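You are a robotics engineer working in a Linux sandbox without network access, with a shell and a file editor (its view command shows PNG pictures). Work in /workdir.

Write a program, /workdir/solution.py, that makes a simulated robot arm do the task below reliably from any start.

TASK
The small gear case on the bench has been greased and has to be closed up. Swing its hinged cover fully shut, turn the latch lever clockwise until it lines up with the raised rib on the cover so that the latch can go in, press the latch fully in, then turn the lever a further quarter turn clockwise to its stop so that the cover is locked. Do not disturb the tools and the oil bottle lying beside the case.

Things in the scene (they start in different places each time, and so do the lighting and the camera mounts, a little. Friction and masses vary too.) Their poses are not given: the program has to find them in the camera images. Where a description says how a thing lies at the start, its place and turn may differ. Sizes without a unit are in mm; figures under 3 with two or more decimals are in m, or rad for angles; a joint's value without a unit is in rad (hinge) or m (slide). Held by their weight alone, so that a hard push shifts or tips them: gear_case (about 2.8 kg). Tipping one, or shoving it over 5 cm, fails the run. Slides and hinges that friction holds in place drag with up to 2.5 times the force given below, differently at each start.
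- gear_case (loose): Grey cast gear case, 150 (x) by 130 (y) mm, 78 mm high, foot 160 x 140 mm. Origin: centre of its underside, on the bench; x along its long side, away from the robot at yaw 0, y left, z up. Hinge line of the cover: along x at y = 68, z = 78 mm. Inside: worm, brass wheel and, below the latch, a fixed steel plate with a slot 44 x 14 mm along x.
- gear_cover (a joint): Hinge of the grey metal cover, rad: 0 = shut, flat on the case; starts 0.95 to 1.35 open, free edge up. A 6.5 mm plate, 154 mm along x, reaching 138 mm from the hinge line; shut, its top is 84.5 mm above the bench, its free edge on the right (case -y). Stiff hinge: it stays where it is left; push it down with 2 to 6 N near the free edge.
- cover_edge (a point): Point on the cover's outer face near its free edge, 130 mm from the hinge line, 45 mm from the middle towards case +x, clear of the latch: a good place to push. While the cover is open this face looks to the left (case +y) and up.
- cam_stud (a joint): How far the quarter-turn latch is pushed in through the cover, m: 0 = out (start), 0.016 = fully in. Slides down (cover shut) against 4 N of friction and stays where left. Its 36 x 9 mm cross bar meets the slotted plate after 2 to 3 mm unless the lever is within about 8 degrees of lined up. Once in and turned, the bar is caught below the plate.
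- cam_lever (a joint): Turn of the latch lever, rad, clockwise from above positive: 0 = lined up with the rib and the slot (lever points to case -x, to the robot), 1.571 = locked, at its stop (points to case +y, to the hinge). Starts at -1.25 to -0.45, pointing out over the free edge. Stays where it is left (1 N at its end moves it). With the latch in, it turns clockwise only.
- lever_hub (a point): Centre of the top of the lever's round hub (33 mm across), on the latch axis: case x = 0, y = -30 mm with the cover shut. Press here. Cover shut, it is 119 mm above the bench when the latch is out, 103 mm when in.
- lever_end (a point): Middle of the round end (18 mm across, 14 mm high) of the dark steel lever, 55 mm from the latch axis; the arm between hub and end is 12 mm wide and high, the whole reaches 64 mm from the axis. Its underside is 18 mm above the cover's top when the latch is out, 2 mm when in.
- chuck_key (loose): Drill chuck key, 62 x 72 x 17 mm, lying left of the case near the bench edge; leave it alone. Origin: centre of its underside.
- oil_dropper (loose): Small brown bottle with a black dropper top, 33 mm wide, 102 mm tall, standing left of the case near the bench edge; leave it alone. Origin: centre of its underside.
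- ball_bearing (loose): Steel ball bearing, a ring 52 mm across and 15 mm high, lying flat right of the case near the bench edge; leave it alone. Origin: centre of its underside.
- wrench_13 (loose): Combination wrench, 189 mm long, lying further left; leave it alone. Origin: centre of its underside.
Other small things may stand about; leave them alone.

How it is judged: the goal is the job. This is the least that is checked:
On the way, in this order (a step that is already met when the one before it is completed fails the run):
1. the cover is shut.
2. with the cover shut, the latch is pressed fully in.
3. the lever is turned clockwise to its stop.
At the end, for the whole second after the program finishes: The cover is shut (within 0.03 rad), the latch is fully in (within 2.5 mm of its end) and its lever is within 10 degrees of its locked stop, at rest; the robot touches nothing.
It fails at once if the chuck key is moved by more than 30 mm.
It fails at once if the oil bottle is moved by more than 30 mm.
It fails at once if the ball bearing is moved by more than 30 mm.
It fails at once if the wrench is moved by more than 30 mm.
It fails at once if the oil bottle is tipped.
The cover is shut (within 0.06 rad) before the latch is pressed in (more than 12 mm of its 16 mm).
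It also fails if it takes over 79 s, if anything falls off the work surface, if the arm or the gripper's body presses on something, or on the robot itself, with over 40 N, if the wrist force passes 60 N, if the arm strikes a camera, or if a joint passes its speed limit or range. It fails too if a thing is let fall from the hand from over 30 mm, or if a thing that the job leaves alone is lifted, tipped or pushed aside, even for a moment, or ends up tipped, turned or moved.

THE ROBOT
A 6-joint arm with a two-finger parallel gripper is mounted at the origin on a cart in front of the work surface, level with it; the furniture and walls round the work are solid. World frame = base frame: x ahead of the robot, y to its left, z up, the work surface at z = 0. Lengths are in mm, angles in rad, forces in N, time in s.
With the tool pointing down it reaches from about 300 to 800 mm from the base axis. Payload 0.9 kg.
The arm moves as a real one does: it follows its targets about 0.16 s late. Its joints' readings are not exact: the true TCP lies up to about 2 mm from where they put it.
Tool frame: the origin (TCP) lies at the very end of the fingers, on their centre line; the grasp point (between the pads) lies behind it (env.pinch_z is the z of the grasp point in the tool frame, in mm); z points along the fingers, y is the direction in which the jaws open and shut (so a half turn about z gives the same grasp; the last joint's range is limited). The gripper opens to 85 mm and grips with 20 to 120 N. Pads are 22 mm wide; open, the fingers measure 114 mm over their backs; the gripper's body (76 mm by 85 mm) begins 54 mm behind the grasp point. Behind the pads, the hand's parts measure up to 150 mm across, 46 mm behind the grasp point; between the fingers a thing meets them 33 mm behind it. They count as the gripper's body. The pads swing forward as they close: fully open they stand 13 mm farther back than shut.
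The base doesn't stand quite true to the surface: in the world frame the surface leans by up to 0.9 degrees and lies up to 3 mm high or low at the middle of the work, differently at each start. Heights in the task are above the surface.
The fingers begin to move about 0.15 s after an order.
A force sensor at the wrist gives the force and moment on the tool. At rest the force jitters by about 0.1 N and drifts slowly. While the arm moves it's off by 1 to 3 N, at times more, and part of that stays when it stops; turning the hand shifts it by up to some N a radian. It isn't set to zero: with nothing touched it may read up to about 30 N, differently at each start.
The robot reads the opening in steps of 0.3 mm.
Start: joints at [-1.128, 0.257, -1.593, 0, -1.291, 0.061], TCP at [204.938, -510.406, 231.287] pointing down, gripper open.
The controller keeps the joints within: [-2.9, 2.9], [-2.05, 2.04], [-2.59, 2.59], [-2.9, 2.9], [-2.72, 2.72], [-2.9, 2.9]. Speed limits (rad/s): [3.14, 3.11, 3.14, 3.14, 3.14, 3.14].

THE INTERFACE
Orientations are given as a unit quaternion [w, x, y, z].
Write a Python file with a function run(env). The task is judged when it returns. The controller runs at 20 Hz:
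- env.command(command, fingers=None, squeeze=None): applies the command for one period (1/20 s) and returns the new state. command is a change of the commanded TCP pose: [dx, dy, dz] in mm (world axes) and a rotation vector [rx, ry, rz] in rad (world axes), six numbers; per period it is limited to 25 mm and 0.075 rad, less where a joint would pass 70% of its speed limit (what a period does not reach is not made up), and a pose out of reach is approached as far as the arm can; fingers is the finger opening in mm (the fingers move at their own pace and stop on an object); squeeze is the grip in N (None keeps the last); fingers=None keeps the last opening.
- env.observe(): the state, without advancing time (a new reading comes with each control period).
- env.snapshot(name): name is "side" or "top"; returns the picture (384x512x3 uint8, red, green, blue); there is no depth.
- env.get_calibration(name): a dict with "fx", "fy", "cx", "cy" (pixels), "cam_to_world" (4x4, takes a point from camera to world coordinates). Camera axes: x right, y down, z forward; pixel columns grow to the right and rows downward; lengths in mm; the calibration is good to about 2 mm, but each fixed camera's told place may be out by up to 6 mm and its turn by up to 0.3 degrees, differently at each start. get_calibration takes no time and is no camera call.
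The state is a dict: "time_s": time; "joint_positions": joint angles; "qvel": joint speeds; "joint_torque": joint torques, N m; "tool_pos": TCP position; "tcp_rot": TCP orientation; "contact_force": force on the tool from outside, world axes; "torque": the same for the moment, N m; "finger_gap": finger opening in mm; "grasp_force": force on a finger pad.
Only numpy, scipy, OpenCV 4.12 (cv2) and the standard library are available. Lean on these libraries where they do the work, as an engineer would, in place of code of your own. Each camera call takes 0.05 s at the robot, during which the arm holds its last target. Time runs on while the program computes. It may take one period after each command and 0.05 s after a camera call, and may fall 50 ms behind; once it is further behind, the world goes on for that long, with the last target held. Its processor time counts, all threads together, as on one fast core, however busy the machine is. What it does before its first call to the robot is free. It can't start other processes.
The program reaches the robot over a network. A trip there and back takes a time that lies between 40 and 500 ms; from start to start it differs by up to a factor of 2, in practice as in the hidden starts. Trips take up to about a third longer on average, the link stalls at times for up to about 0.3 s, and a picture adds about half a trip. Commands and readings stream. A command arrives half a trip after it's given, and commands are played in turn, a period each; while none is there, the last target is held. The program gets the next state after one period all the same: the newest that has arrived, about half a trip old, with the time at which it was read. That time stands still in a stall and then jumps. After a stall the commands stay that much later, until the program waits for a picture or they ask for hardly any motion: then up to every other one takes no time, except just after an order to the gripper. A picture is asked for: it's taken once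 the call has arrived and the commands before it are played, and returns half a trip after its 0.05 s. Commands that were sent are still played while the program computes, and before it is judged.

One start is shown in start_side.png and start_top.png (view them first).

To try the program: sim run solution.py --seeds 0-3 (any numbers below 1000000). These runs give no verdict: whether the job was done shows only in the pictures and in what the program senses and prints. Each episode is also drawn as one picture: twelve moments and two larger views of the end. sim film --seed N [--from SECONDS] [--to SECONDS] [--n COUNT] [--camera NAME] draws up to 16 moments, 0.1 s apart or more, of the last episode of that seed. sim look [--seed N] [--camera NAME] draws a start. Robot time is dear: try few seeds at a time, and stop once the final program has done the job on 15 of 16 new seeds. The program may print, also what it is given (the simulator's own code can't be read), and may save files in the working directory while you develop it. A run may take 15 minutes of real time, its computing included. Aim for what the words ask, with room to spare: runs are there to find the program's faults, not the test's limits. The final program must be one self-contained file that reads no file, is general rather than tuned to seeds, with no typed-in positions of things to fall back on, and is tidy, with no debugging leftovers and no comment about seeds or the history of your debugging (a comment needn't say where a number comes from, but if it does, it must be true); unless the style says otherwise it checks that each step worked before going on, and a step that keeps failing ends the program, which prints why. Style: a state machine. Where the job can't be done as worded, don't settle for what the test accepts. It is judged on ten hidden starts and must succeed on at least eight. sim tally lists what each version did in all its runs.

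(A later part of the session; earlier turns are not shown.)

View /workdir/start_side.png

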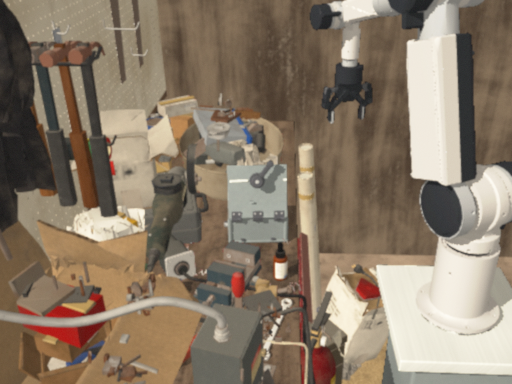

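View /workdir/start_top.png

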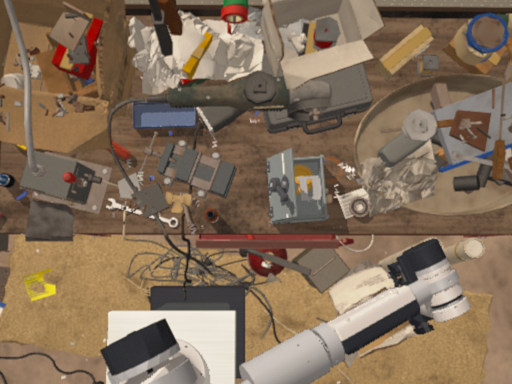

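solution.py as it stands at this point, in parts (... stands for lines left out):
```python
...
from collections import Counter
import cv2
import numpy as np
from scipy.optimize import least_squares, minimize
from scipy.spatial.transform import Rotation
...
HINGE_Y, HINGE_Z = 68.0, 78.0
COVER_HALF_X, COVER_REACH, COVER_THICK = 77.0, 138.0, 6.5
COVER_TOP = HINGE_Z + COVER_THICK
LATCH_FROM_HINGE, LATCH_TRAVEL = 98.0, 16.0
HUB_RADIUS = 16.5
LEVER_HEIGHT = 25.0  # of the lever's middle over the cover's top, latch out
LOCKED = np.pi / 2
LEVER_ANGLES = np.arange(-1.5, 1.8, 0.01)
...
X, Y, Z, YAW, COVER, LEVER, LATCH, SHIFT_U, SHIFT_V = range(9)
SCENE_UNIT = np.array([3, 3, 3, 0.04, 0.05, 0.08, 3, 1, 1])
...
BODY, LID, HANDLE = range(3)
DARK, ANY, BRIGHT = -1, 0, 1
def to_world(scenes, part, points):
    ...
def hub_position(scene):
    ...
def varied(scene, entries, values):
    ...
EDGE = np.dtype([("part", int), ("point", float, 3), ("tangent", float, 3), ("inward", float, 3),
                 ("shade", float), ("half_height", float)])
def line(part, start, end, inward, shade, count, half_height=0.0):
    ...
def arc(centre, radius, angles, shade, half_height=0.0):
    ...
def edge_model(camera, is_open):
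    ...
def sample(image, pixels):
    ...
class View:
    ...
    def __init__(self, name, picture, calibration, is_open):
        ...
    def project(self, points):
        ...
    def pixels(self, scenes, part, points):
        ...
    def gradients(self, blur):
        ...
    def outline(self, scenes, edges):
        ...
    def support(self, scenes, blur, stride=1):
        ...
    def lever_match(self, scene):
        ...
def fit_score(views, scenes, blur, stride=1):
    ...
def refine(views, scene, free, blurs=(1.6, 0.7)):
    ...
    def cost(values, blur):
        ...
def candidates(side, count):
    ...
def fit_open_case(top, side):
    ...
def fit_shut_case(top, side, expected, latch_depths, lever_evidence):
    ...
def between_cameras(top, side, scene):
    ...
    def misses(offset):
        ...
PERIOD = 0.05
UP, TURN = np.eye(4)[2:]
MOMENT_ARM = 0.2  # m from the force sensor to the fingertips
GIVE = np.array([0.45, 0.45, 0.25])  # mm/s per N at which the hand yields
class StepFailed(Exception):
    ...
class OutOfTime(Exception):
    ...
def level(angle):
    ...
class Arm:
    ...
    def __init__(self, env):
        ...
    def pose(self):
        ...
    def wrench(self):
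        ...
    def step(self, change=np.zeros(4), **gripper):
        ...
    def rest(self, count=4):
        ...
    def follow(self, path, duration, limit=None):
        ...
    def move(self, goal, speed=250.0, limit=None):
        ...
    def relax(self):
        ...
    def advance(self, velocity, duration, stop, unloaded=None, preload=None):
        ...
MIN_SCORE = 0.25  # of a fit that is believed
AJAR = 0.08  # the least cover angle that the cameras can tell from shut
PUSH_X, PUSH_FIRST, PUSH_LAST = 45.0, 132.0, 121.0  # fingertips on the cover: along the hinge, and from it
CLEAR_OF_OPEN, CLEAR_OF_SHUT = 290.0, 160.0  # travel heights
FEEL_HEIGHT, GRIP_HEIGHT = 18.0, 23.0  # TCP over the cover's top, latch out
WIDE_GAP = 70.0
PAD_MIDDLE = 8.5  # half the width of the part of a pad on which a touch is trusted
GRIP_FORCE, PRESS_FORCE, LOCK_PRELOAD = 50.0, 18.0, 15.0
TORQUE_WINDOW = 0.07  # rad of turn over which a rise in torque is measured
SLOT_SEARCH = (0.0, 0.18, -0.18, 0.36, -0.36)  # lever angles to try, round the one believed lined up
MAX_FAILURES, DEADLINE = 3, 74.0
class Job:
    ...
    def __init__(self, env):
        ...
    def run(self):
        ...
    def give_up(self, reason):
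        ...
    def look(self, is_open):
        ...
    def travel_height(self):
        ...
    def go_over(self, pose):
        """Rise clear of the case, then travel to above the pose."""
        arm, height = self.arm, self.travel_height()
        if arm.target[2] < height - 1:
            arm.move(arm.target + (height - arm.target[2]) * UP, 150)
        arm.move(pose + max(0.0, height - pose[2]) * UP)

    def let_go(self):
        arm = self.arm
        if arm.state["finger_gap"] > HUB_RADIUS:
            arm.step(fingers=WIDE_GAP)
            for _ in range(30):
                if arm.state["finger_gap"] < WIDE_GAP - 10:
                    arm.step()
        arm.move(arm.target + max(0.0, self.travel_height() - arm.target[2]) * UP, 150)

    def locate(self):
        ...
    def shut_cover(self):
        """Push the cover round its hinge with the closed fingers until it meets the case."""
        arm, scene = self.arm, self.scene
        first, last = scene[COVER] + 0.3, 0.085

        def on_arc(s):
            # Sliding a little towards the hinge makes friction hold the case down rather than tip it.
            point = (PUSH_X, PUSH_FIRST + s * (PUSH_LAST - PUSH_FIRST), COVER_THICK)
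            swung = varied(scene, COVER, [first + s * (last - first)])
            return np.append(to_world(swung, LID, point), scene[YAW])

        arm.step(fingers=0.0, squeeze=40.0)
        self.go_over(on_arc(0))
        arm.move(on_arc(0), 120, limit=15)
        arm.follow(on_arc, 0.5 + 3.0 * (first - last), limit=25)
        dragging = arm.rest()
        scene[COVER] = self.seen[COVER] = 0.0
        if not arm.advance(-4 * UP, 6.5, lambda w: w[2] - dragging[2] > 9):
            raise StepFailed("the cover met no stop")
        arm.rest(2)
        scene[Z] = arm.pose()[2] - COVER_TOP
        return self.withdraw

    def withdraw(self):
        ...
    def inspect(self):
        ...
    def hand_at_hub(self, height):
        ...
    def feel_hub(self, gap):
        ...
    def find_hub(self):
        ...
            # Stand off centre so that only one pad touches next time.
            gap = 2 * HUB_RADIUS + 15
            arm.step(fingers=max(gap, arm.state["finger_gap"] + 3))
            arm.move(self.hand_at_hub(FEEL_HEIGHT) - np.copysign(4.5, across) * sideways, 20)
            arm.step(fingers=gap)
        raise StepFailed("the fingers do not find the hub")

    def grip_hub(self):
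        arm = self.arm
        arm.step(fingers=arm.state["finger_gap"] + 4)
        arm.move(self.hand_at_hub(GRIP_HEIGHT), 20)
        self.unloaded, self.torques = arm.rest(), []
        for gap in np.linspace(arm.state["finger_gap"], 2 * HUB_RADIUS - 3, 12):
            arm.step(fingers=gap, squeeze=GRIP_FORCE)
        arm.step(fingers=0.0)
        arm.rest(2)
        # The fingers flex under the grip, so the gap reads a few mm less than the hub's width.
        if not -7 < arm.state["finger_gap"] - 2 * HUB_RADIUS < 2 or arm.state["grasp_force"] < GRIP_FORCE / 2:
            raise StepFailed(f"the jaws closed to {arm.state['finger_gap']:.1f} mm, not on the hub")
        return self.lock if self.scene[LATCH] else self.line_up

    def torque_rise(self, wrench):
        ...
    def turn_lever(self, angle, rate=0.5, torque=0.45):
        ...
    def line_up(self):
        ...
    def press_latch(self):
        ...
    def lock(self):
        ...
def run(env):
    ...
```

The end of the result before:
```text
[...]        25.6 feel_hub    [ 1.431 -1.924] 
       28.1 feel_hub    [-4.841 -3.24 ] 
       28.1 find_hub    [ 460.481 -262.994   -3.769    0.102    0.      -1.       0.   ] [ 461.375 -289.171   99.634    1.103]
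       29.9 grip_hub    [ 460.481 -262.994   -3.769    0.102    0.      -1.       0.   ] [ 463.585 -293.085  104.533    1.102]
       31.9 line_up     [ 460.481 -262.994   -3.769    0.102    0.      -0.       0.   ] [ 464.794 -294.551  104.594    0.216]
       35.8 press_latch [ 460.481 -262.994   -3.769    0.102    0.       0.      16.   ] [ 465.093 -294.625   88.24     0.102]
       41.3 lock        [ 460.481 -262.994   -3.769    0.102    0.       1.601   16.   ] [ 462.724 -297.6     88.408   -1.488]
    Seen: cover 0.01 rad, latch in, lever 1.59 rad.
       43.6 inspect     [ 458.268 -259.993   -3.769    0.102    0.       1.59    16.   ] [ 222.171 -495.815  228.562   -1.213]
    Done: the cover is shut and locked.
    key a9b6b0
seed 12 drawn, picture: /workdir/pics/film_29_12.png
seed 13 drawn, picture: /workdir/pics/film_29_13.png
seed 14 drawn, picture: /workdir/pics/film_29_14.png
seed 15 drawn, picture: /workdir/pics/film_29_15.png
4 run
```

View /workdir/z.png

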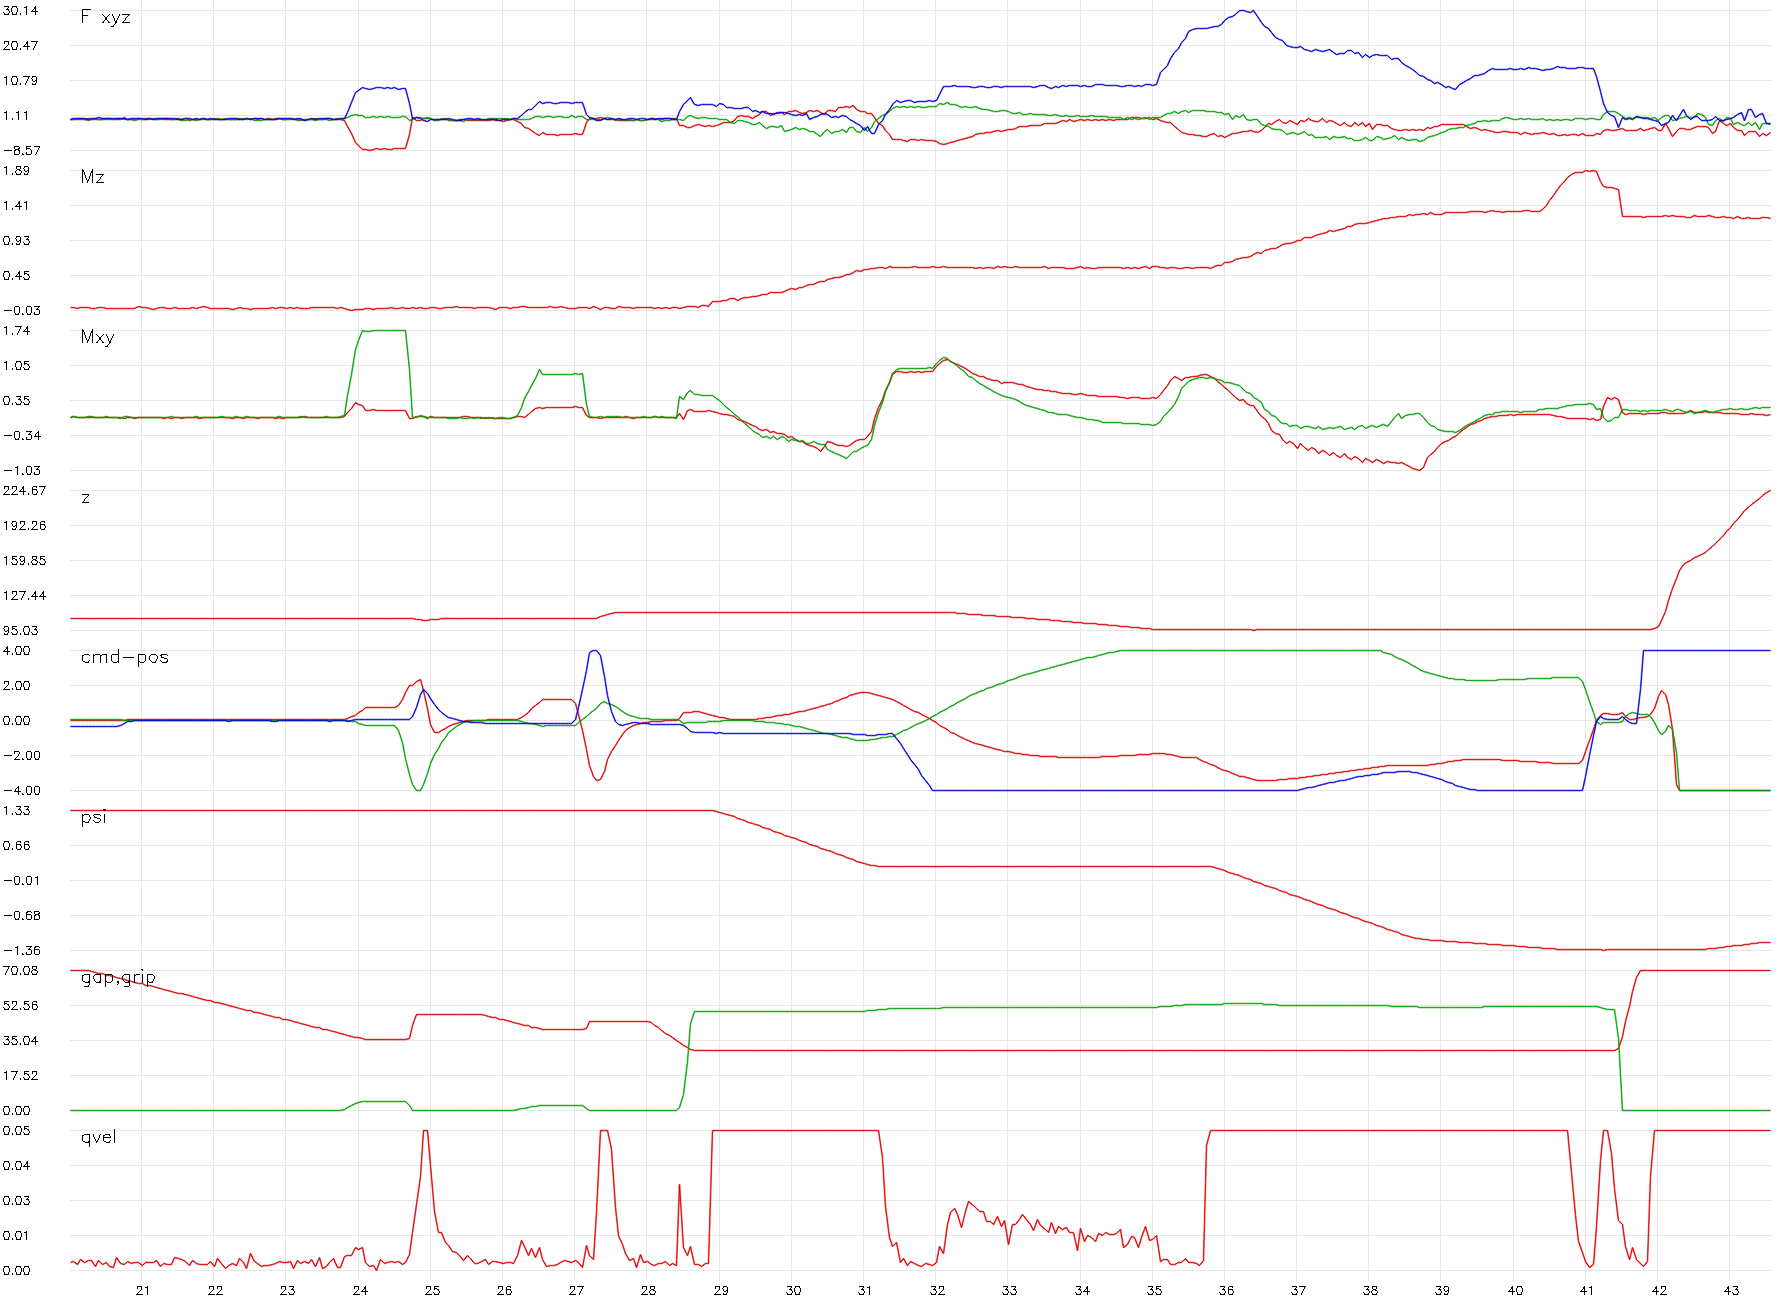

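```bash
cd /workdir; python3 - <<'E'
s=open('solution.py').read()
def rep(a,b):
    global s
    assert s.count(a)==1,a
    s=s.replace(a,b)
rep('''        scene[COVER] = self.seen[COVER] = 0.0
''','')
rep('''        scene[Z] = arm.pose()[2] - COVER_TOP
''','''        height = arm.pose()[2] - COVER_TOP
        if abs(height) > 9:
            raise StepFailed(f"the fingers stopped {height:.0f} mm off the height of the shut cover")
        scene[Z] = height
        scene[COVER] = self.seen[COVER] = 0.0
''')
rep('''    def let_go(self):
''','''    def let_go(self):
        """Open the jaws if they may be round the hub, and rise clear of the case."""
''')
rep('''    def grip_hub(self):
''','''    def grip_hub(self):
        """Centre the jaws on the hub and grip it."""
''')
open('solution.py','w').write(s)
E
sed -n '/^# -* the arm/,$p' solution.py; awk 'length>120' solution.py
cat solution.py dev/logenv.py dev/wrap.py > dev/fault.py; cat >> dev/fault.py <<'E'
_g=Job.grip_hub
def _bad(self):
    r=_g(self); self.scene[LEVER]-=0.27; return r
Job.grip_hub=_bad
E
sim run dev/fault.py --seeds 3
```

```text
# ---------------------------------------------------------------- the arm

PERIOD = 0.05
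UP, TURN = np.eye(4)[2:]
MOMENT_ARM = 0.2  # m from the force sensor to the fingertips
GIVE = np.array([0.45, 0.45, 0.25])  # mm/s per N at which the hand yields


class StepFailed(Exception):
    """A step did not have its effect."""


class OutOfTime(Exception):
    """The time for the job is used up."""


def level(angle):
    """The level unit displacement of a pose in the given direction."""
    return np.array([np.cos(angle), np.sin(angle), 0.0, 0.0])


class Arm:
    """The arm with its tool pointing down. A pose is x, y, z and the heading of the tool's x axis."""

    def __init__(self, env):
        self.env = env
        self.state = env.observe()
        self.fresh = True  # whether the last period brought a new reading
        self.deadline = np.inf
        self.target = np.zeros(4)
        self.target = self.pose()

    def pose(self):
        axis = Rotation.from_quat(self.state["tcp_rot"], scalar_first=True).apply([1, 0, 0])
        off = (np.arctan2(axis[1], axis[0]) - self.target[3] + np.pi) % (2 * np.pi) - np.pi
        return np.append(self.state["tool_pos"], self.target[3] + off)

    def wrench(self):
        return np.append(self.state["contact_force"], self.state["torque"])

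    def step(self, change=np.zeros(4), **gripper):
        before = self.state["time_s"]
        if before > self.deadline:
            raise OutOfTime
        self.state = self.env.command([*change[:3], 0.0, 0.0, change[3]], **gripper)
        self.fresh = self.state["time_s"] > before
        self.target = self.target + change

    def rest(self, count=4):
        """Wait until arm and fingers stand still. Returns the mean wrench of that many readings."""
        readings, fresh_periods = [], 0
        for _ in range(60):
            gap = self.state["finger_gap"]
            self.step()
            if not self.fresh:
                continue
            fresh_periods += 1
            moving = np.abs(self.state["qvel"]).max() > 0.02 or abs(self.state["finger_gap"] - gap) > 0.5
            readings = [] if moving or fresh_periods < 5 else readings + [self.wrench()]
            if len(readings) == count:
                return np.mean(readings, axis=0)
        raise StepFailed("the arm does not come to rest")

    def follow(self, path, duration, limit=None):
        """Run smoothly along path(0..1); give up if the force changes by more than the limit."""
        zero, count = self.wrench(), int(np.ceil(duration / PERIOD))
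        for i in range(1, count + 1):
            self.step(path(0.5 - 0.5 * np.cos(np.pi * i / count)) - self.target)
            while limit and not self.fresh:
                self.step()
            if limit and np.linalg.norm((self.wrench() - zero)[:3]) > limit:
                self.relax()
                raise StepFailed("the hand met something in its way")

    def move(self, goal, speed=250.0, limit=None):
        start, span = self.target, goal - self.target
        duration = max(0.3, np.linalg.norm(span[:3]) / speed, abs(span[3]) / 0.9)
        self.follow(lambda s: start + s * span, duration, limit)

    def relax(self):
        """Stop pushing on: make the pose that was reached the target."""
        self.move(self.pose())

    def advance(self, velocity, duration, stop, unloaded=None, preload=None):
        """Move steadily, waiting whenever the link stalls, until stop(wrench) holds. Returns whether it did.

        Given the unloaded wrench, the hand yields to sideways force on its fingertips, and given a preload
        it keeps pressing down with that force. The sideways force is taken from the moments, which drift
        far less than the force readings as the hand turns.
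        """
        while duration > 0:
            change = np.zeros(4)
            if self.fresh:
                if stop(self.wrench()):
                    return True
                change = velocity * min(PERIOD, duration)
                duration -= PERIOD
                if unloaded is not None:
                    fz, mx, my = (self.wrench() - unloaded)[2:5]
                    excess = [-my / MOMENT_ARM, mx / MOMENT_ARM, fz - preload if preload else 0.0]
                    change[:3] += np.clip(GIVE * excess, -4, 4) * PERIOD
            self.step(change)
        return False


# ---------------------------------------------------------------- the job

MIN_SCORE = 0.25  # of a fit that is believed
AJAR = 0.08  # the least cover angle that the cameras can tell from shut
PUSH_X, PUSH_FIRST, PUSH_LAST = 45.0, 132.0, 121.0  # fingertips on the cover: along the hinge, and from it
CLEAR_OF_OPEN, CLEAR_OF_SHUT = 290.0, 160.0  # travel heights
FEEL_HEIGHT, GRIP_HEIGHT = 18.0, 23.0  # TCP over the cover's top, latch out
WIDE_GAP = 70.0
PAD_MIDDLE = 8.5  # half the width of the part of a pad on which a touch is trusted
GRIP_FORCE, PRESS_FORCE, LOCK_PRELOAD = 50.0, 18.0, 15.0
TORQUE_WINDOW = 0.07  # rad of turn over which a rise in torque is measured
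SLOT_SEARCH = (0.0, 0.18, -0.18, 0.36, -0.36)  # lever angles to try, round the one believed lined up
MAX_FAILURES, DEADLINE = 3, 74.0


class Job:
    """The state machine: each state is a method that returns the next state, or None when all is done."""

    def __init__(self, env):
        self.env, self.arm = env, Arm(env)
        self.lookout = self.arm.target.copy()  # from here the arm hides the case from neither camera
        self.seen = None  # the scene as it fits the pictures
        self.scene = None  # the scene in the arm's own coordinates
        self.lever_evidence = 0.0  # from earlier pictures, for as long as the lever is untouched
        self.latch_depths = [0.0]  # at which the latch may be
        self.unloaded = None  # wrench before the hub was gripped
        self.torques = []  # heading and torque readings since the hub was gripped

    def run(self):
        self.arm.deadline = DEADLINE
        state, failures = self.locate, Counter()
        while state:
            name = state.__name__
            try:
                state = state()
            except OutOfTime:
                return self.give_up(f"time ran out in {name}")
            except StepFailed as failure:
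                print(f"{name} failed: {failure}.")
                failures[name] += 1
                if failures[name] == MAX_FAILURES:
                    return self.give_up(f"{name} keeps failing")
                state = self.locate if self.scene is None else self.withdraw
        print("Done: the cover is shut and locked.")

    def give_up(self, reason):
        print(f"Giving up: {reason}.")
        self.arm.deadline = np.inf
        if self.scene is not None:
            self.let_go()

    def look(self, is_open):
        pictures = {name: self.env.snapshot(name) for name in ("top", "side")}
        return [View(name, p, self.env.get_calibration(name), is_open) for name, p in pictures.items()]

    def travel_height(self):
        return CLEAR_OF_OPEN if self.scene[COVER] > AJAR else CLEAR_OF_SHUT

    def go_over(self, pose):
        """Rise clear of the case, then travel to above the pose."""
        arm, height = self.arm, self.travel_height()
        if arm.target[2] < height - 1:
            arm.move(arm.target + (height - arm.target[2]) * UP, 150)
        arm.move(pose + max(0.0, height - pose[2]) * UP)

    def let_go(self):
        """Open the jaws if they may be round the hub, and rise clear of the case."""
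        arm = self.arm
        if arm.state["finger_gap"] > HUB_RADIUS:
            arm.step(fingers=WIDE_GAP)
            for _ in range(30):
                if arm.state["finger_gap"] < WIDE_GAP - 10:
                    arm.step()
        arm.move(arm.target + max(0.0, self.travel_height() - arm.target[2]) * UP, 150)

    def locate(self):
        """Find the case with its cover open."""
        top, side = self.look(is_open=True)
        seen, score = fit_open_case(top, side)
        if score < MIN_SCORE:
            raise StepFailed(f"no gear case in the pictures (score {score:.2f})")
        self.seen, self.scene = seen, between_cameras(top, side, seen)
        self.lever_evidence = side.lever_match(seen)
        return self.shut_cover

    def shut_cover(self):
        """Push the cover round its hinge with the closed fingers until it meets the case."""
        arm, scene = self.arm, self.scene
        first, last = scene[COVER] + 0.3, 0.085

        def on_arc(s):
            # Sliding a little towards the hinge makes friction hold the case down rather than tip it.
            point = (PUSH_X, PUSH_FIRST + s * (PUSH_LAST - PUSH_FIRST), COVER_THICK)
            swung = varied(scene, COVER, [first + s * (last - first)])
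            return np.append(to_world(swung, LID, point), scene[YAW])

        arm.step(fingers=0.0, squeeze=40.0)
        self.go_over(on_arc(0))
        arm.move(on_arc(0), 120, limit=15)
        arm.follow(on_arc, 0.5 + 3.0 * (first - last), limit=25)
        dragging = arm.rest()
        if not arm.advance(-4 * UP, 6.5, lambda w: w[2] - dragging[2] > 9):
            raise StepFailed("the cover met no stop")
        arm.rest(2)
        height = arm.pose()[2] - COVER_TOP
        if abs(height) > 9:
            raise StepFailed(f"the fingers stopped {height:.0f} mm off the height of the shut cover")
        scene[Z] = height
        scene[COVER] = self.seen[COVER] = 0.0
        return self.withdraw

    def withdraw(self):
        """Clear the cameras' view."""
        self.let_go()
        self.arm.move(self.lookout)
        return self.inspect if self.seen[COVER] < AJAR else self.locate

    def inspect(self):
        """Measure cover, latch and lever, and choose what is left to do."""
        top, side = self.look(is_open=False)
        seen, score = fit_shut_case(top, side, self.seen, self.latch_depths, self.lever_evidence)
        if score < MIN_SCORE:
            raise StepFailed(f"the shut case is not where it was (score {score:.2f})")
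        print(f"Seen: cover {seen[COVER]:.2f} rad, latch {'in' if seen[LATCH] else 'out'}, "
              f"lever {seen[LEVER]:.2f} rad.")
        touched_height = self.scene[Z]
        self.seen, self.scene = seen, between_cameras(top, side, seen)
        if seen[COVER] > AJAR:
            raise StepFailed("the cover is not shut")
        self.scene[[Z, COVER]] = touched_height, 0.0
        return None if seen[LATCH] and seen[LEVER] > LOCKED - 0.12 else self.find_hub

    def hand_at_hub(self, height):
        """The pose at the hub with the jaws across the lever."""
        scene = self.scene
        z = scene[Z] + COVER_TOP + max(height - scene[LATCH], GRIP_HEIGHT - LATCH_TRAVEL)
        return np.array([*hub_position(scene)[:2], z, scene[YAW] - scene[LEVER]])

    def feel_hub(self, gap):
        """Close the jaws slowly from the given gap until one pad touches the hub.

        Returns the hub's offset from the TCP along the pads and across the jaws. The first is None if
        the hub is so well centred between the jaws that neither pad touches it.
        """
        arm = self.arm
        zero = arm.rest(8)
        while np.linalg.norm((arm.wrench() - zero)[:2]) < 2.0 and gap > 2 * HUB_RADIUS + 1.5:
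            gap -= 0.45 * arm.fresh
            arm.step(fingers=gap, squeeze=20.0)
        load = arm.rest(8) - zero
        along, across = (load[:2] @ level(arm.target[3] + turn)[:2] for turn in (0, np.pi / 2))
        if abs(across) < 2.0:
            return None, 0.0
        pad = np.sign(across) * arm.state["finger_gap"] / 2
        # The moment about the tool axis tells where on the pad the force acts.
        return np.clip((1000 * load[5] + pad * along) / across, -12, 12), pad - np.sign(across) * HUB_RADIUS

    def find_hub(self):
        """Correct the hub's place by touch, from two touches that land clear of the pad's edges."""
        arm = self.arm
        self.lever_evidence = 0.0
        arm.step(fingers=WIDE_GAP)
        self.go_over(self.hand_at_hub(FEEL_HEIGHT))
        arm.move(self.hand_at_hub(FEEL_HEIGHT + 28), 120)
        arm.move(self.hand_at_hub(FEEL_HEIGHT), 25, limit=10)
        gap, touches = WIDE_GAP, []
        for _ in range(5):
            along, across = self.feel_hub(gap)
            pose = arm.pose()
            sideways = level(pose[3] + np.pi / 2)
            hub = pose + (along or 0.0) * level(pose[3]) + across * sideways
            if along is not None and abs(along) < PAD_MIDDLE:
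                touches.append(hub)
                hub = np.mean(touches, axis=0)
            self.scene[:2] += hub[:2] - hub_position(self.scene)[:2]
            if len(touches) == 2:
                return self.grip_hub
            # Stand off centre so that only one pad touches next time.
            gap = 2 * HUB_RADIUS + 15
            arm.step(fingers=max(gap, arm.state["finger_gap"] + 3))
            arm.move(self.hand_at_hub(FEEL_HEIGHT) - np.copysign(4.5, across) * sideways, 20)
            arm.step(fingers=gap)
        raise StepFailed("the fingers do not find the hub")

    def grip_hub(self):
        """Centre the jaws on the hub and grip it."""
        arm = self.arm
        arm.step(fingers=arm.state["finger_gap"] + 4)
        arm.move(self.hand_at_hub(GRIP_HEIGHT), 20)
        self.unloaded, self.torques = arm.rest(), []
        for gap in np.linspace(arm.state["finger_gap"], 2 * HUB_RADIUS - 3, 12):
            arm.step(fingers=gap, squeeze=GRIP_FORCE)
        arm.step(fingers=0.0)
        arm.rest(2)
        # The fingers flex under the grip, so the gap reads a few mm less than the hub's width.
        if not -7 < arm.state["finger_gap"] - 2 * HUB_RADIUS < 2 or arm.state["grasp_force"] < GRIP_FORCE / 2:
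            raise StepFailed(f"the jaws closed to {arm.state['finger_gap']:.1f} mm, not on the hub")
        return self.lock if self.scene[LATCH] else self.line_up

    def torque_rise(self, wrench):
        """The rise in torque over the last bit of turn. The sensor's zero wanders too much over longer turns."""
        heading = self.arm.pose()[3]
        self.torques.append((heading, wrench[5]))
        earlier = (torque for then, torque in reversed(self.torques) if abs(then - heading) > TORQUE_WINDOW)
        return wrench[5] - next(earlier, self.torques[0][1])

    def turn_lever(self, angle, rate=0.5, torque=0.45):
        """Turn the gripped lever to an angle. Returns whether that rise in torque stopped it on the way."""
        arm, span = self.arm, angle - self.scene[LEVER]
        heading, sign = arm.target[3], np.sign(span)
        stopped = arm.advance(-sign * rate * TURN, abs(span) / rate, lambda w: sign * self.torque_rise(w) > torque,
                              self.unloaded, LOCK_PRELOAD if self.scene[LATCH] else None)
        self.scene[LEVER] += heading - arm.target[3]
        return stopped

    def line_up(self):
        """Turn the lever into line with the rib."""
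        if self.turn_lever(0.0):
            self.arm.relax()
            raise StepFailed("the lever jams before it is lined up")
        return self.press_latch

    def press_latch(self):
        """Press the latch to its end; if its bar lands on the plate, try lever angles to either side."""
        arm, out = self.arm, self.arm.pose()[2]
        self.latch_depths = [0.0, LATCH_TRAVEL]
        for angle in SLOT_SEARCH:
            self.turn_lever(angle)
            arm.rest(2)
            # The arm yields under load, so the target has to go well beyond the latch's travel.
            stopped = arm.advance(-6 * UP, (LATCH_TRAVEL + 12) / 6,
                                  lambda w: (w - self.unloaded)[2] > PRESS_FORCE, self.unloaded)
            arm.rest(2)
            depth = out - arm.pose()[2]
            if not stopped or depth > LATCH_TRAVEL + 3:
                arm.relax()
                raise StepFailed("the hub slips in the grip")
            if depth > LATCH_TRAVEL - 2:
                self.scene[[LEVER, LATCH]] = 0.0, LATCH_TRAVEL
                return self.lock
            print(f"The latch stopped after {depth:.1f} mm.")
            arm.move(np.array([*arm.pose()[:2], out, arm.target[3]]), 15)
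        raise StepFailed("the latch does not go in")

    def lock(self):
        """Turn the lever until its stop is felt, pressing down meanwhile, which steadies the case."""
        arm = self.arm
        stopped = (self.turn_lever(max(LOCKED - 0.17, self.scene[LEVER] + 0.1))
                   or self.turn_lever(LOCKED + 0.25, rate=0.1, torque=0.2))
        arm.rest(2)
        arm.relax()
        self.seen[[LEVER, LATCH]] = self.scene[[LEVER, LATCH]]
        if not stopped or self.scene[LEVER] < LOCKED - 0.25:
            raise StepFailed(f"no stop was felt where it should be (lever at {self.scene[LEVER]:.2f} rad)")
        return self.withdraw


def run(env):
    Job(env).run()
seed 3: ran (51.38 s, 1.34 s of it while the program computed)
  peaks (forces smoothed over 0.04 s; joint_speed as a share of its limit): {'wrist_N': 29.79, 'joint_speed': 0.34}
  printed:
        0.0 locate      [ 446.35  -343.221    0.       0.033    1.028    0.       0.   ] [ 204.832 -510.121  230.742   -1.189]
       13.6 shut_cover  [ 446.35  -343.221   -2.768    0.033    0.       0.       0.   ] [ 496.601 -398.996   81.732    0.032]
    Seen: cover 0.02 rad, latch out, lever -0.89 rad.
       15.6 inspect     [ 448.398 -340.283   -2.768    0.057    0.      -0.89     0.   ] [ 221.053 -504.061  226.803   -1.118]
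       24.6 feel_hub    [3.902 2.747] 
       27.1 feel_hub    [-1.568  3.404] 
       27.1 find_hub    [ 447.438 -336.007   -2.768    0.057    0.      -0.89     0.   ] [ 452.336 -367.361  100.223    0.947]
       28.8 grip_hub    [ 447.438 -336.007   -2.768    0.057    0.      -1.16     0.   ] [ 448.781 -365.888  105.658    0.947]
       31.2 line_up     [ 447.438 -336.007   -2.768    0.057    0.       0.       0.   ] [ 448.684 -365.687  105.689   -0.129]
    The latch stopped after 2.4 mm.
    The latch stopped after 1.8 mm.
       42.7 press_latch [ 447.438 -336.007   -2.768    0.057    0.       0.      16.   ] [ 451.502 -366.688   89.903   -0.034]
       47.5 lock        [ 447.438 -336.007   -2.768    0.057    0.       1.536   16.   ] [ 451.435 -366.75    90.318   -1.562]
    Seen: cover 0.02 rad, latch in, lever 1.58 rad.
       49.6 inspect     [ 451.109 -340.991   -2.768    0.039    0.       1.58    16.   ] [ 223.038 -499.575  225.042   -1.221]
    Done: the cover is shut and locked.
    key 71d1b5
seed 3 drawn, picture: /workdir/pics/film_30_3.png
1 run
```

```bash
cd /workdir; sed -i 's/45.0, 132.0, 121.0/45.0, 129.0, 120.0/' solution.py; sim run solution.py --seeds 100-107 | grep -v printed
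```

```text
seed 100: ran (44.73 s, 1.38 s of it while the program computed)
  peaks (forces smoothed over 0.04 s; joint_speed as a share of its limit): {'wrist_N': 29.85, 'joint_speed': 0.39}
    Seen: cover 0.02 rad, latch out, lever -1.16 rad.
    Seen: cover 0.02 rad, latch in, lever 1.56 rad.
    Done: the cover is shut and locked.
seed 101: ran (43.43 s, 1.37 s of it while the program computed)
  peaks (forces smoothed over 0.04 s; joint_speed as a share of its limit): {'wrist_N': 29.27, 'joint_speed': 0.32}
    Seen: cover 0.03 rad, latch out, lever -0.47 rad.
    Seen: cover 0.03 rad, latch in, lever 1.58 rad.
    Done: the cover is shut and locked.
seed 102: ran (46.98 s, 2.24 s of it while the program computed)
  peaks (forces smoothed over 0.04 s; joint_speed as a share of its limit): {'wrist_N': 31.61, 'joint_speed': 0.41}
    Seen: cover 0.00 rad, latch out, lever -0.87 rad.
    Seen: cover 0.02 rad, latch in, lever 1.54 rad.
    Done: the cover is shut and locked.
seed 103: ran (43.21 s, 1.5 s of it while the program computed)
  peaks (forces smoothed over 0.04 s; joint_speed as a share of its limit): {'wrist_N': 31.33, 'joint_speed': 0.43}
    Seen: cover 0.02 rad, latch out, lever -0.79 rad.
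    Seen: cover 0.02 rad, latch in, lever 1.58 rad.
    Done: the cover is shut and locked.
seed 104: ran (43.97 s, 1.4 s of it while the program computed)
  peaks (forces smoothed over 0.04 s; joint_speed as a share of its limit): {'wrist_N': 31.68, 'joint_speed': 0.38}
    Seen: cover 0.02 rad, latch out, lever -0.65 rad.
    Seen: cover 0.02 rad, latch in, lever 1.62 rad.
    Done: the cover is shut and locked.
seed 105: ran (48.6 s, 1.25 s of it while the program computed)
  peaks (forces smoothed over 0.04 s; joint_speed as a share of its limit): {'wrist_N': 31.67, 'joint_speed': 0.36}
    Seen: cover -0.00 rad, latch out, lever -1.11 rad.
    Seen: cover 0.01 rad, latch in, lever 1.58 rad.
    Done: the cover is shut and locked.
seed 106: ran (46.84 s, 2.64 s of it while the program computed)
  peaks (forces smoothed over 0.04 s; joint_speed as a share of its limit): {'wrist_N': 28.79, 'joint_speed': 0.39}
    Seen: cover 0.00 rad, latch out, lever -1.10 rad.
    Seen: cover 0.00 rad, latch in, lever 1.60 rad.
    Done: the cover is shut and locked.
seed 107: ran (44.26 s, 1.76 s of it while the program computed)
  peaks (forces smoothed over 0.04 s; joint_speed as a share of its limit): {'wrist_N': 31.0, 'joint_speed': 0.33}
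    Seen: cover 0.03 rad, latch out, lever -1.18 rad.
    Seen: cover 0.03 rad, latch in, lever 1.54 rad.
    Done: the cover is shut and locked.
seed 100 drawn, picture: /workdir/pics/film_38_100.png
seed 101 drawn, picture: /workdir/pics/film_38_101.png
seed 102 drawn, picture: /workdir/pics/film_38_102.png
seed 103 drawn, picture: /workdir/pics/film_38_103.png
seed 104 drawn, picture: /workdir/pics/film_38_104.png
seed 105 drawn, picture: /workdir/pics/film_38_105.png
seed 106 drawn, picture: /workdir/pics/film_38_106.png
seed 107 drawn, picture: /workdir/pics/film_38_107.png
8 run
```

```bash
cd /workdir; sim run solution.py --seeds 108-115 | grep -v -e printed -e drawn; python3 - <<'E'
import cv2,glob,numpy as np
T=[];U=[]
for s in range(100,116):
    im=cv2.imread(glob.glob('pics/film_*_%d.png'%s)[-1])
    t=cv2.resize(np.hstack([im[815:955,220:470],im[845:985,820:960]]),None,fx=1.3,fy=1.3,interpolation=cv2.INTER_CUBIC)
    t=np.clip(t*1.5,0,255).astype(np.uint8); cv2.putText(t,str(s),(3,15),0,.5,(0,255,255)); T.append(t)
cv2.imwrite('z.png',np.vstack([np.hstack(T[i:i+4]) for i in range(0,16,4)]))
E
sim tally; ls pics | tail -3
```

View /workdir/z.png

View /workdir/pics/film_38_105.png

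```text
seed 108: ran (42.66 s, 1.51 s of it while the program computed)
  peaks (forces smoothed over 0.04 s; joint_speed as a share of its limit): {'wrist_N': 24.86, 'joint_speed': 0.43}
    Seen: cover 0.00 rad, latch out, lever -1.19 rad.
    Seen: cover 0.02 rad, latch in, lever 1.58 rad.
    Done: the cover is shut and locked.
seed 109: ran (44.21 s, 2.02 s of it while the program computed)
  peaks (forces smoothed over 0.04 s; joint_speed as a share of its limit): {'wrist_N': 30.15, 'joint_speed': 0.32}
    Seen: cover 0.04 rad, latch out, lever -0.64 rad.
    Seen: cover 0.04 rad, latch in, lever 1.59 rad.
    Done: the cover is shut and locked.
seed 110: ran (43.93 s, 1.31 s of it while the program computed)
  peaks (forces smoothed over 0.04 s; joint_speed as a share of its limit): {'wrist_N': 29.79, 'joint_speed': 0.36}
    Seen: cover 0.03 rad, latch out, lever -0.62 rad.
    Seen: cover 0.03 rad, latch in, lever 1.56 rad.
    Done: the cover is shut and locked.
seed 111: ran (43.05 s, 1.72 s of it while the program computed)
  peaks (forces smoothed over 0.04 s; joint_speed as a share of its limit): {'wrist_N': 31.56, 'joint_speed': 0.49}
    Seen: cover 0.02 rad, latch out, lever -0.85 rad.
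    Seen: cover 0.02 rad, latch in, lever 1.58 rad.
    Done: the cover is shut and locked.
seed 112: ran (44.52 s, 2.17 s of it while the program computed)
  peaks (forces smoothed over 0.04 s; joint_speed as a share of its limit): {'wrist_N': 29.43, 'joint_speed': 0.47}
    Seen: cover 0.03 rad, latch out, lever -0.81 rad.
    Seen: cover 0.03 rad, latch in, lever 1.58 rad.
    Done: the cover is shut and locked.
seed 113: ran (43.98 s, 1.8 s of it while the program computed)
  peaks (forces smoothed over 0.04 s; joint_speed as a share of its limit): {'wrist_N': 25.22, 'joint_speed': 0.33}
    Seen: cover -0.00 rad, latch out, lever -0.44 rad.
    Seen: cover -0.00 rad, latch in, lever 1.60 rad.
    Done: the cover is shut and locked.
seed 114: ran (43.13 s, 1.23 s of it while the program computed)
  peaks (forces smoothed over 0.04 s; joint_speed as a share of its limit): {'wrist_N': 30.79, 'joint_speed': 0.49}
    Seen: cover 0.03 rad, latch out, lever -0.56 rad.
    Seen: cover 0.03 rad, latch in, lever 1.59 rad.
    Done: the cover is shut and locked.
seed 115: ran (48.18 s, 1.72 s of it while the program computed)
  peaks (forces smoothed over 0.04 s; joint_speed as a share of its limit): {'wrist_N': 31.08, 'joint_speed': 0.46}
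    Seen: cover 0.02 rad, latch out, lever -1.09 rad.
    Seen: cover 0.02 rad, latch in, lever 1.59 rad.
    Done: the cover is shut and locked.
8 run
version 1, dev/cap.py: 2 runs, on seeds 0-1; peak wrist force 0 N, highest fall 0 mm, largest shift of a thing to be left alone 0 mm
version 2, dev/cap.py: 10 runs, on seeds 2-11; peak wrist force 0 N, highest fall 0 mm, largest shift of a thing to be left alone 0 mm
version 3, dev/e1.py: 2 runs, on seeds 0-1; peak wrist force 16 N, highest fall 0 mm, largest shift of a thing to be left alone 0 mm
version 4, dev/logged.py: 1 runs, on seeds 1; peak wrist force 25 N, highest fall 0 mm, largest shift of a thing to be left alone 0 mm
version 5, dev/logged.py: 4 runs, on seeds 8-11; peak wrist force 22 N, highest fall 0 mm, largest shift of a thing to be left alone 0 mm
version 6, dev/logged.py: 2 runs, on seeds 8,11; peak wrist force 18 N, highest fall 0 mm, largest shift of a thing to be left alone 0 mm
version 7, dev/logged.py: 4 runs, on seeds 11-14; peak wrist force 38 N, highest fall 0 mm, largest shift of a thing to be left alone 0 mm
version 8, dev/logged.py: 4 runs, on seeds 12-15; peak wrist force 30 N, highest fall 0 mm, largest shift of a thing to be left alone 0 mm
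version 9, dev/fault.py: 1 runs, on seeds 3; peak wrist force 30 N, highest fall 0 mm, largest shift of a thing to be left alone 0 mm
version 10, solution.py as it stands: 16 runs, on seeds 100-115; peak wrist force 32 N, highest fall 0 mm, largest shift of a thing to be left alone 0 mm
film_46_114.png
film_46_115.png
look_1.png
```

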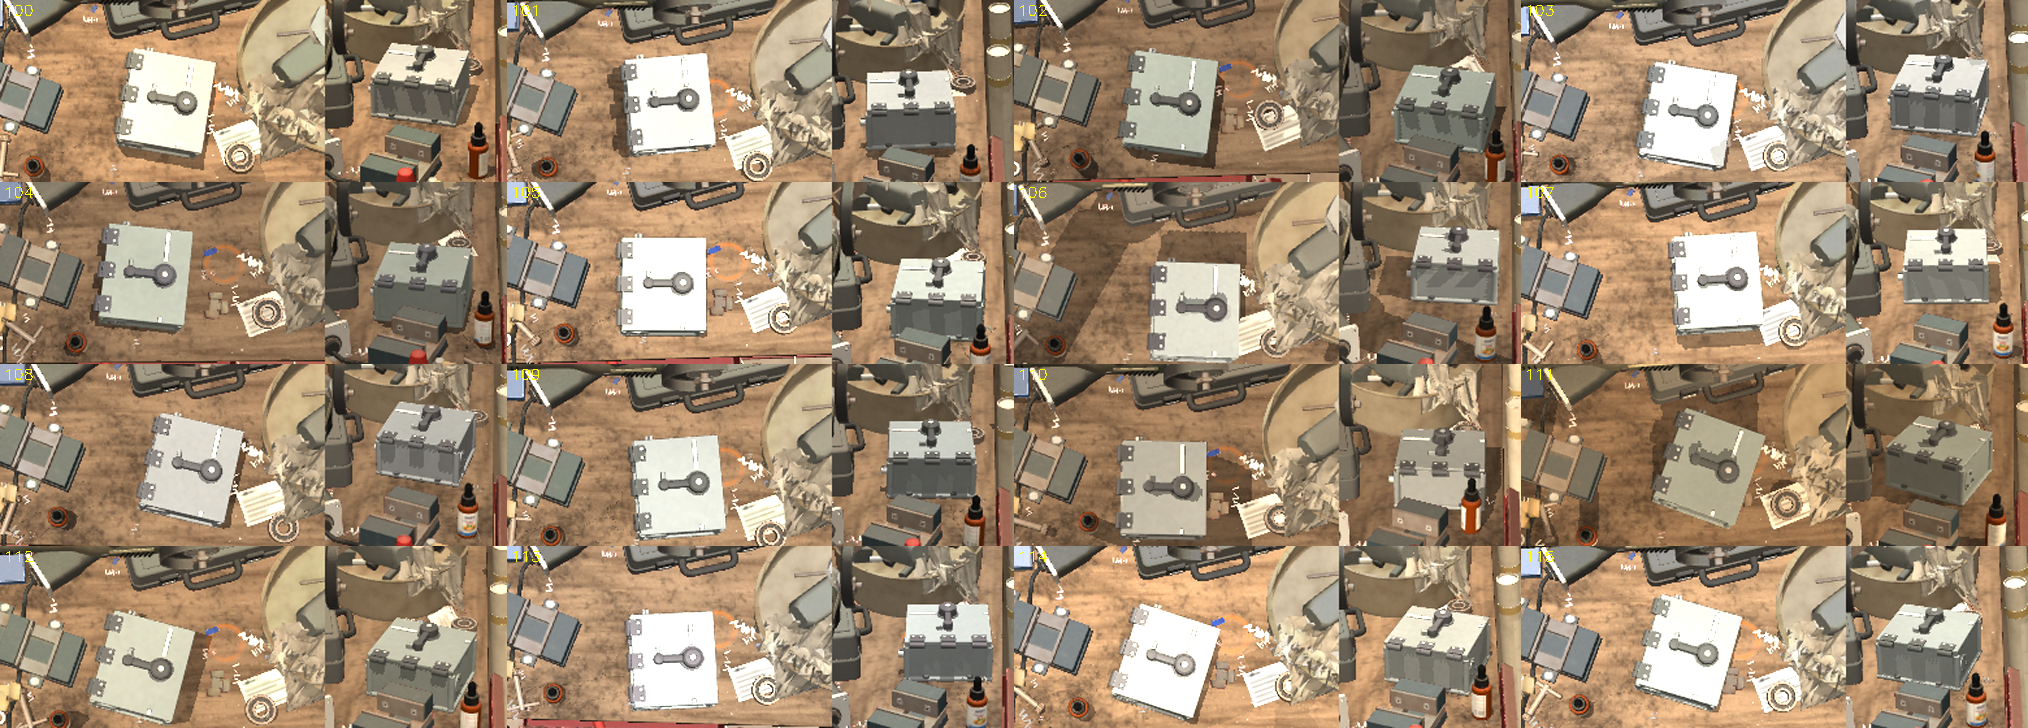

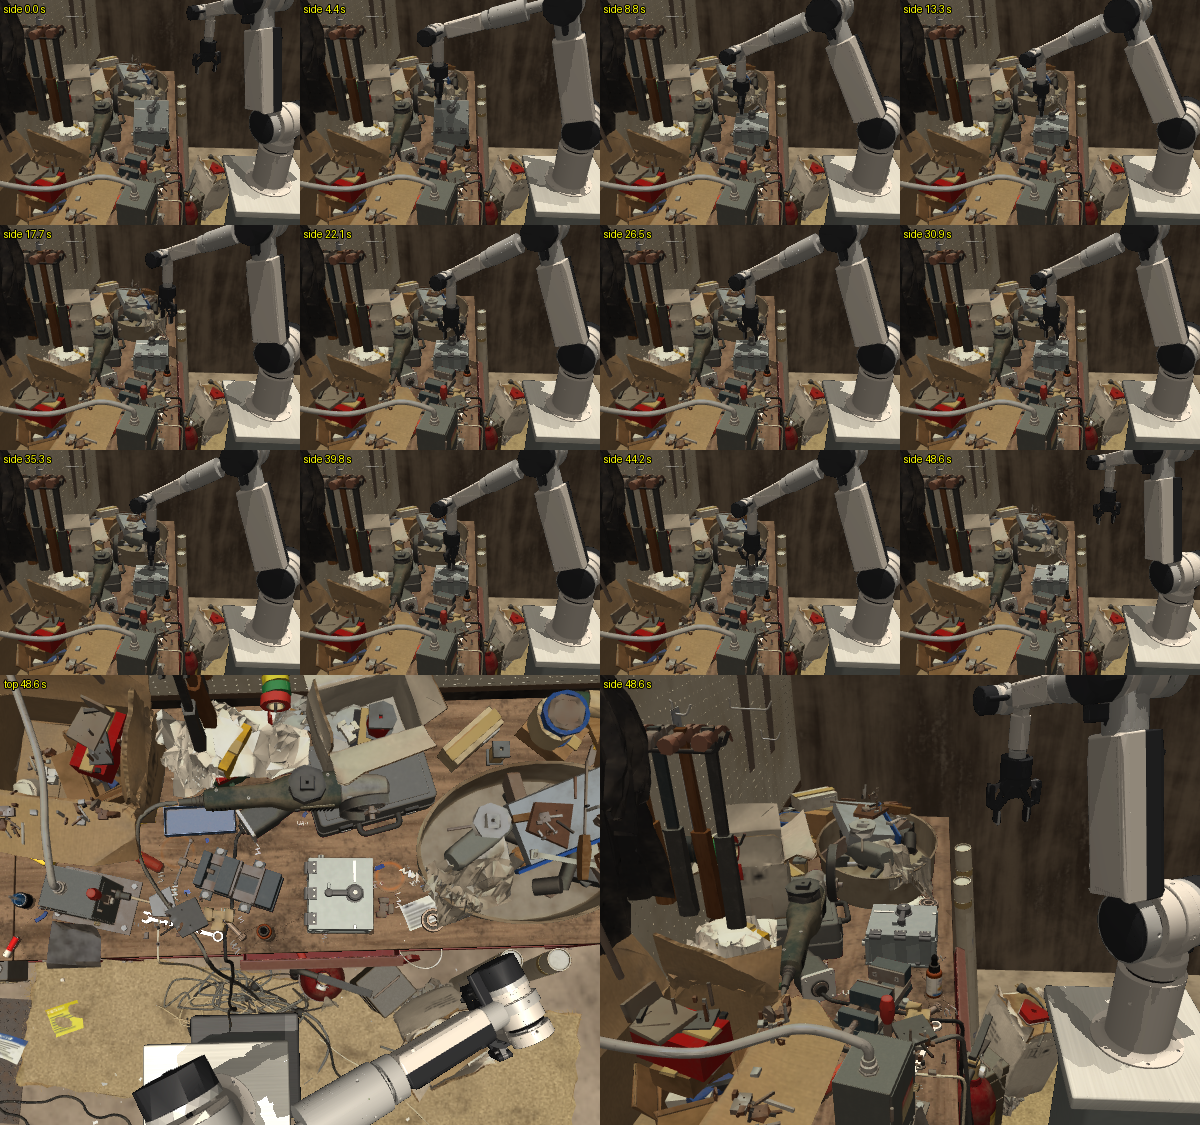

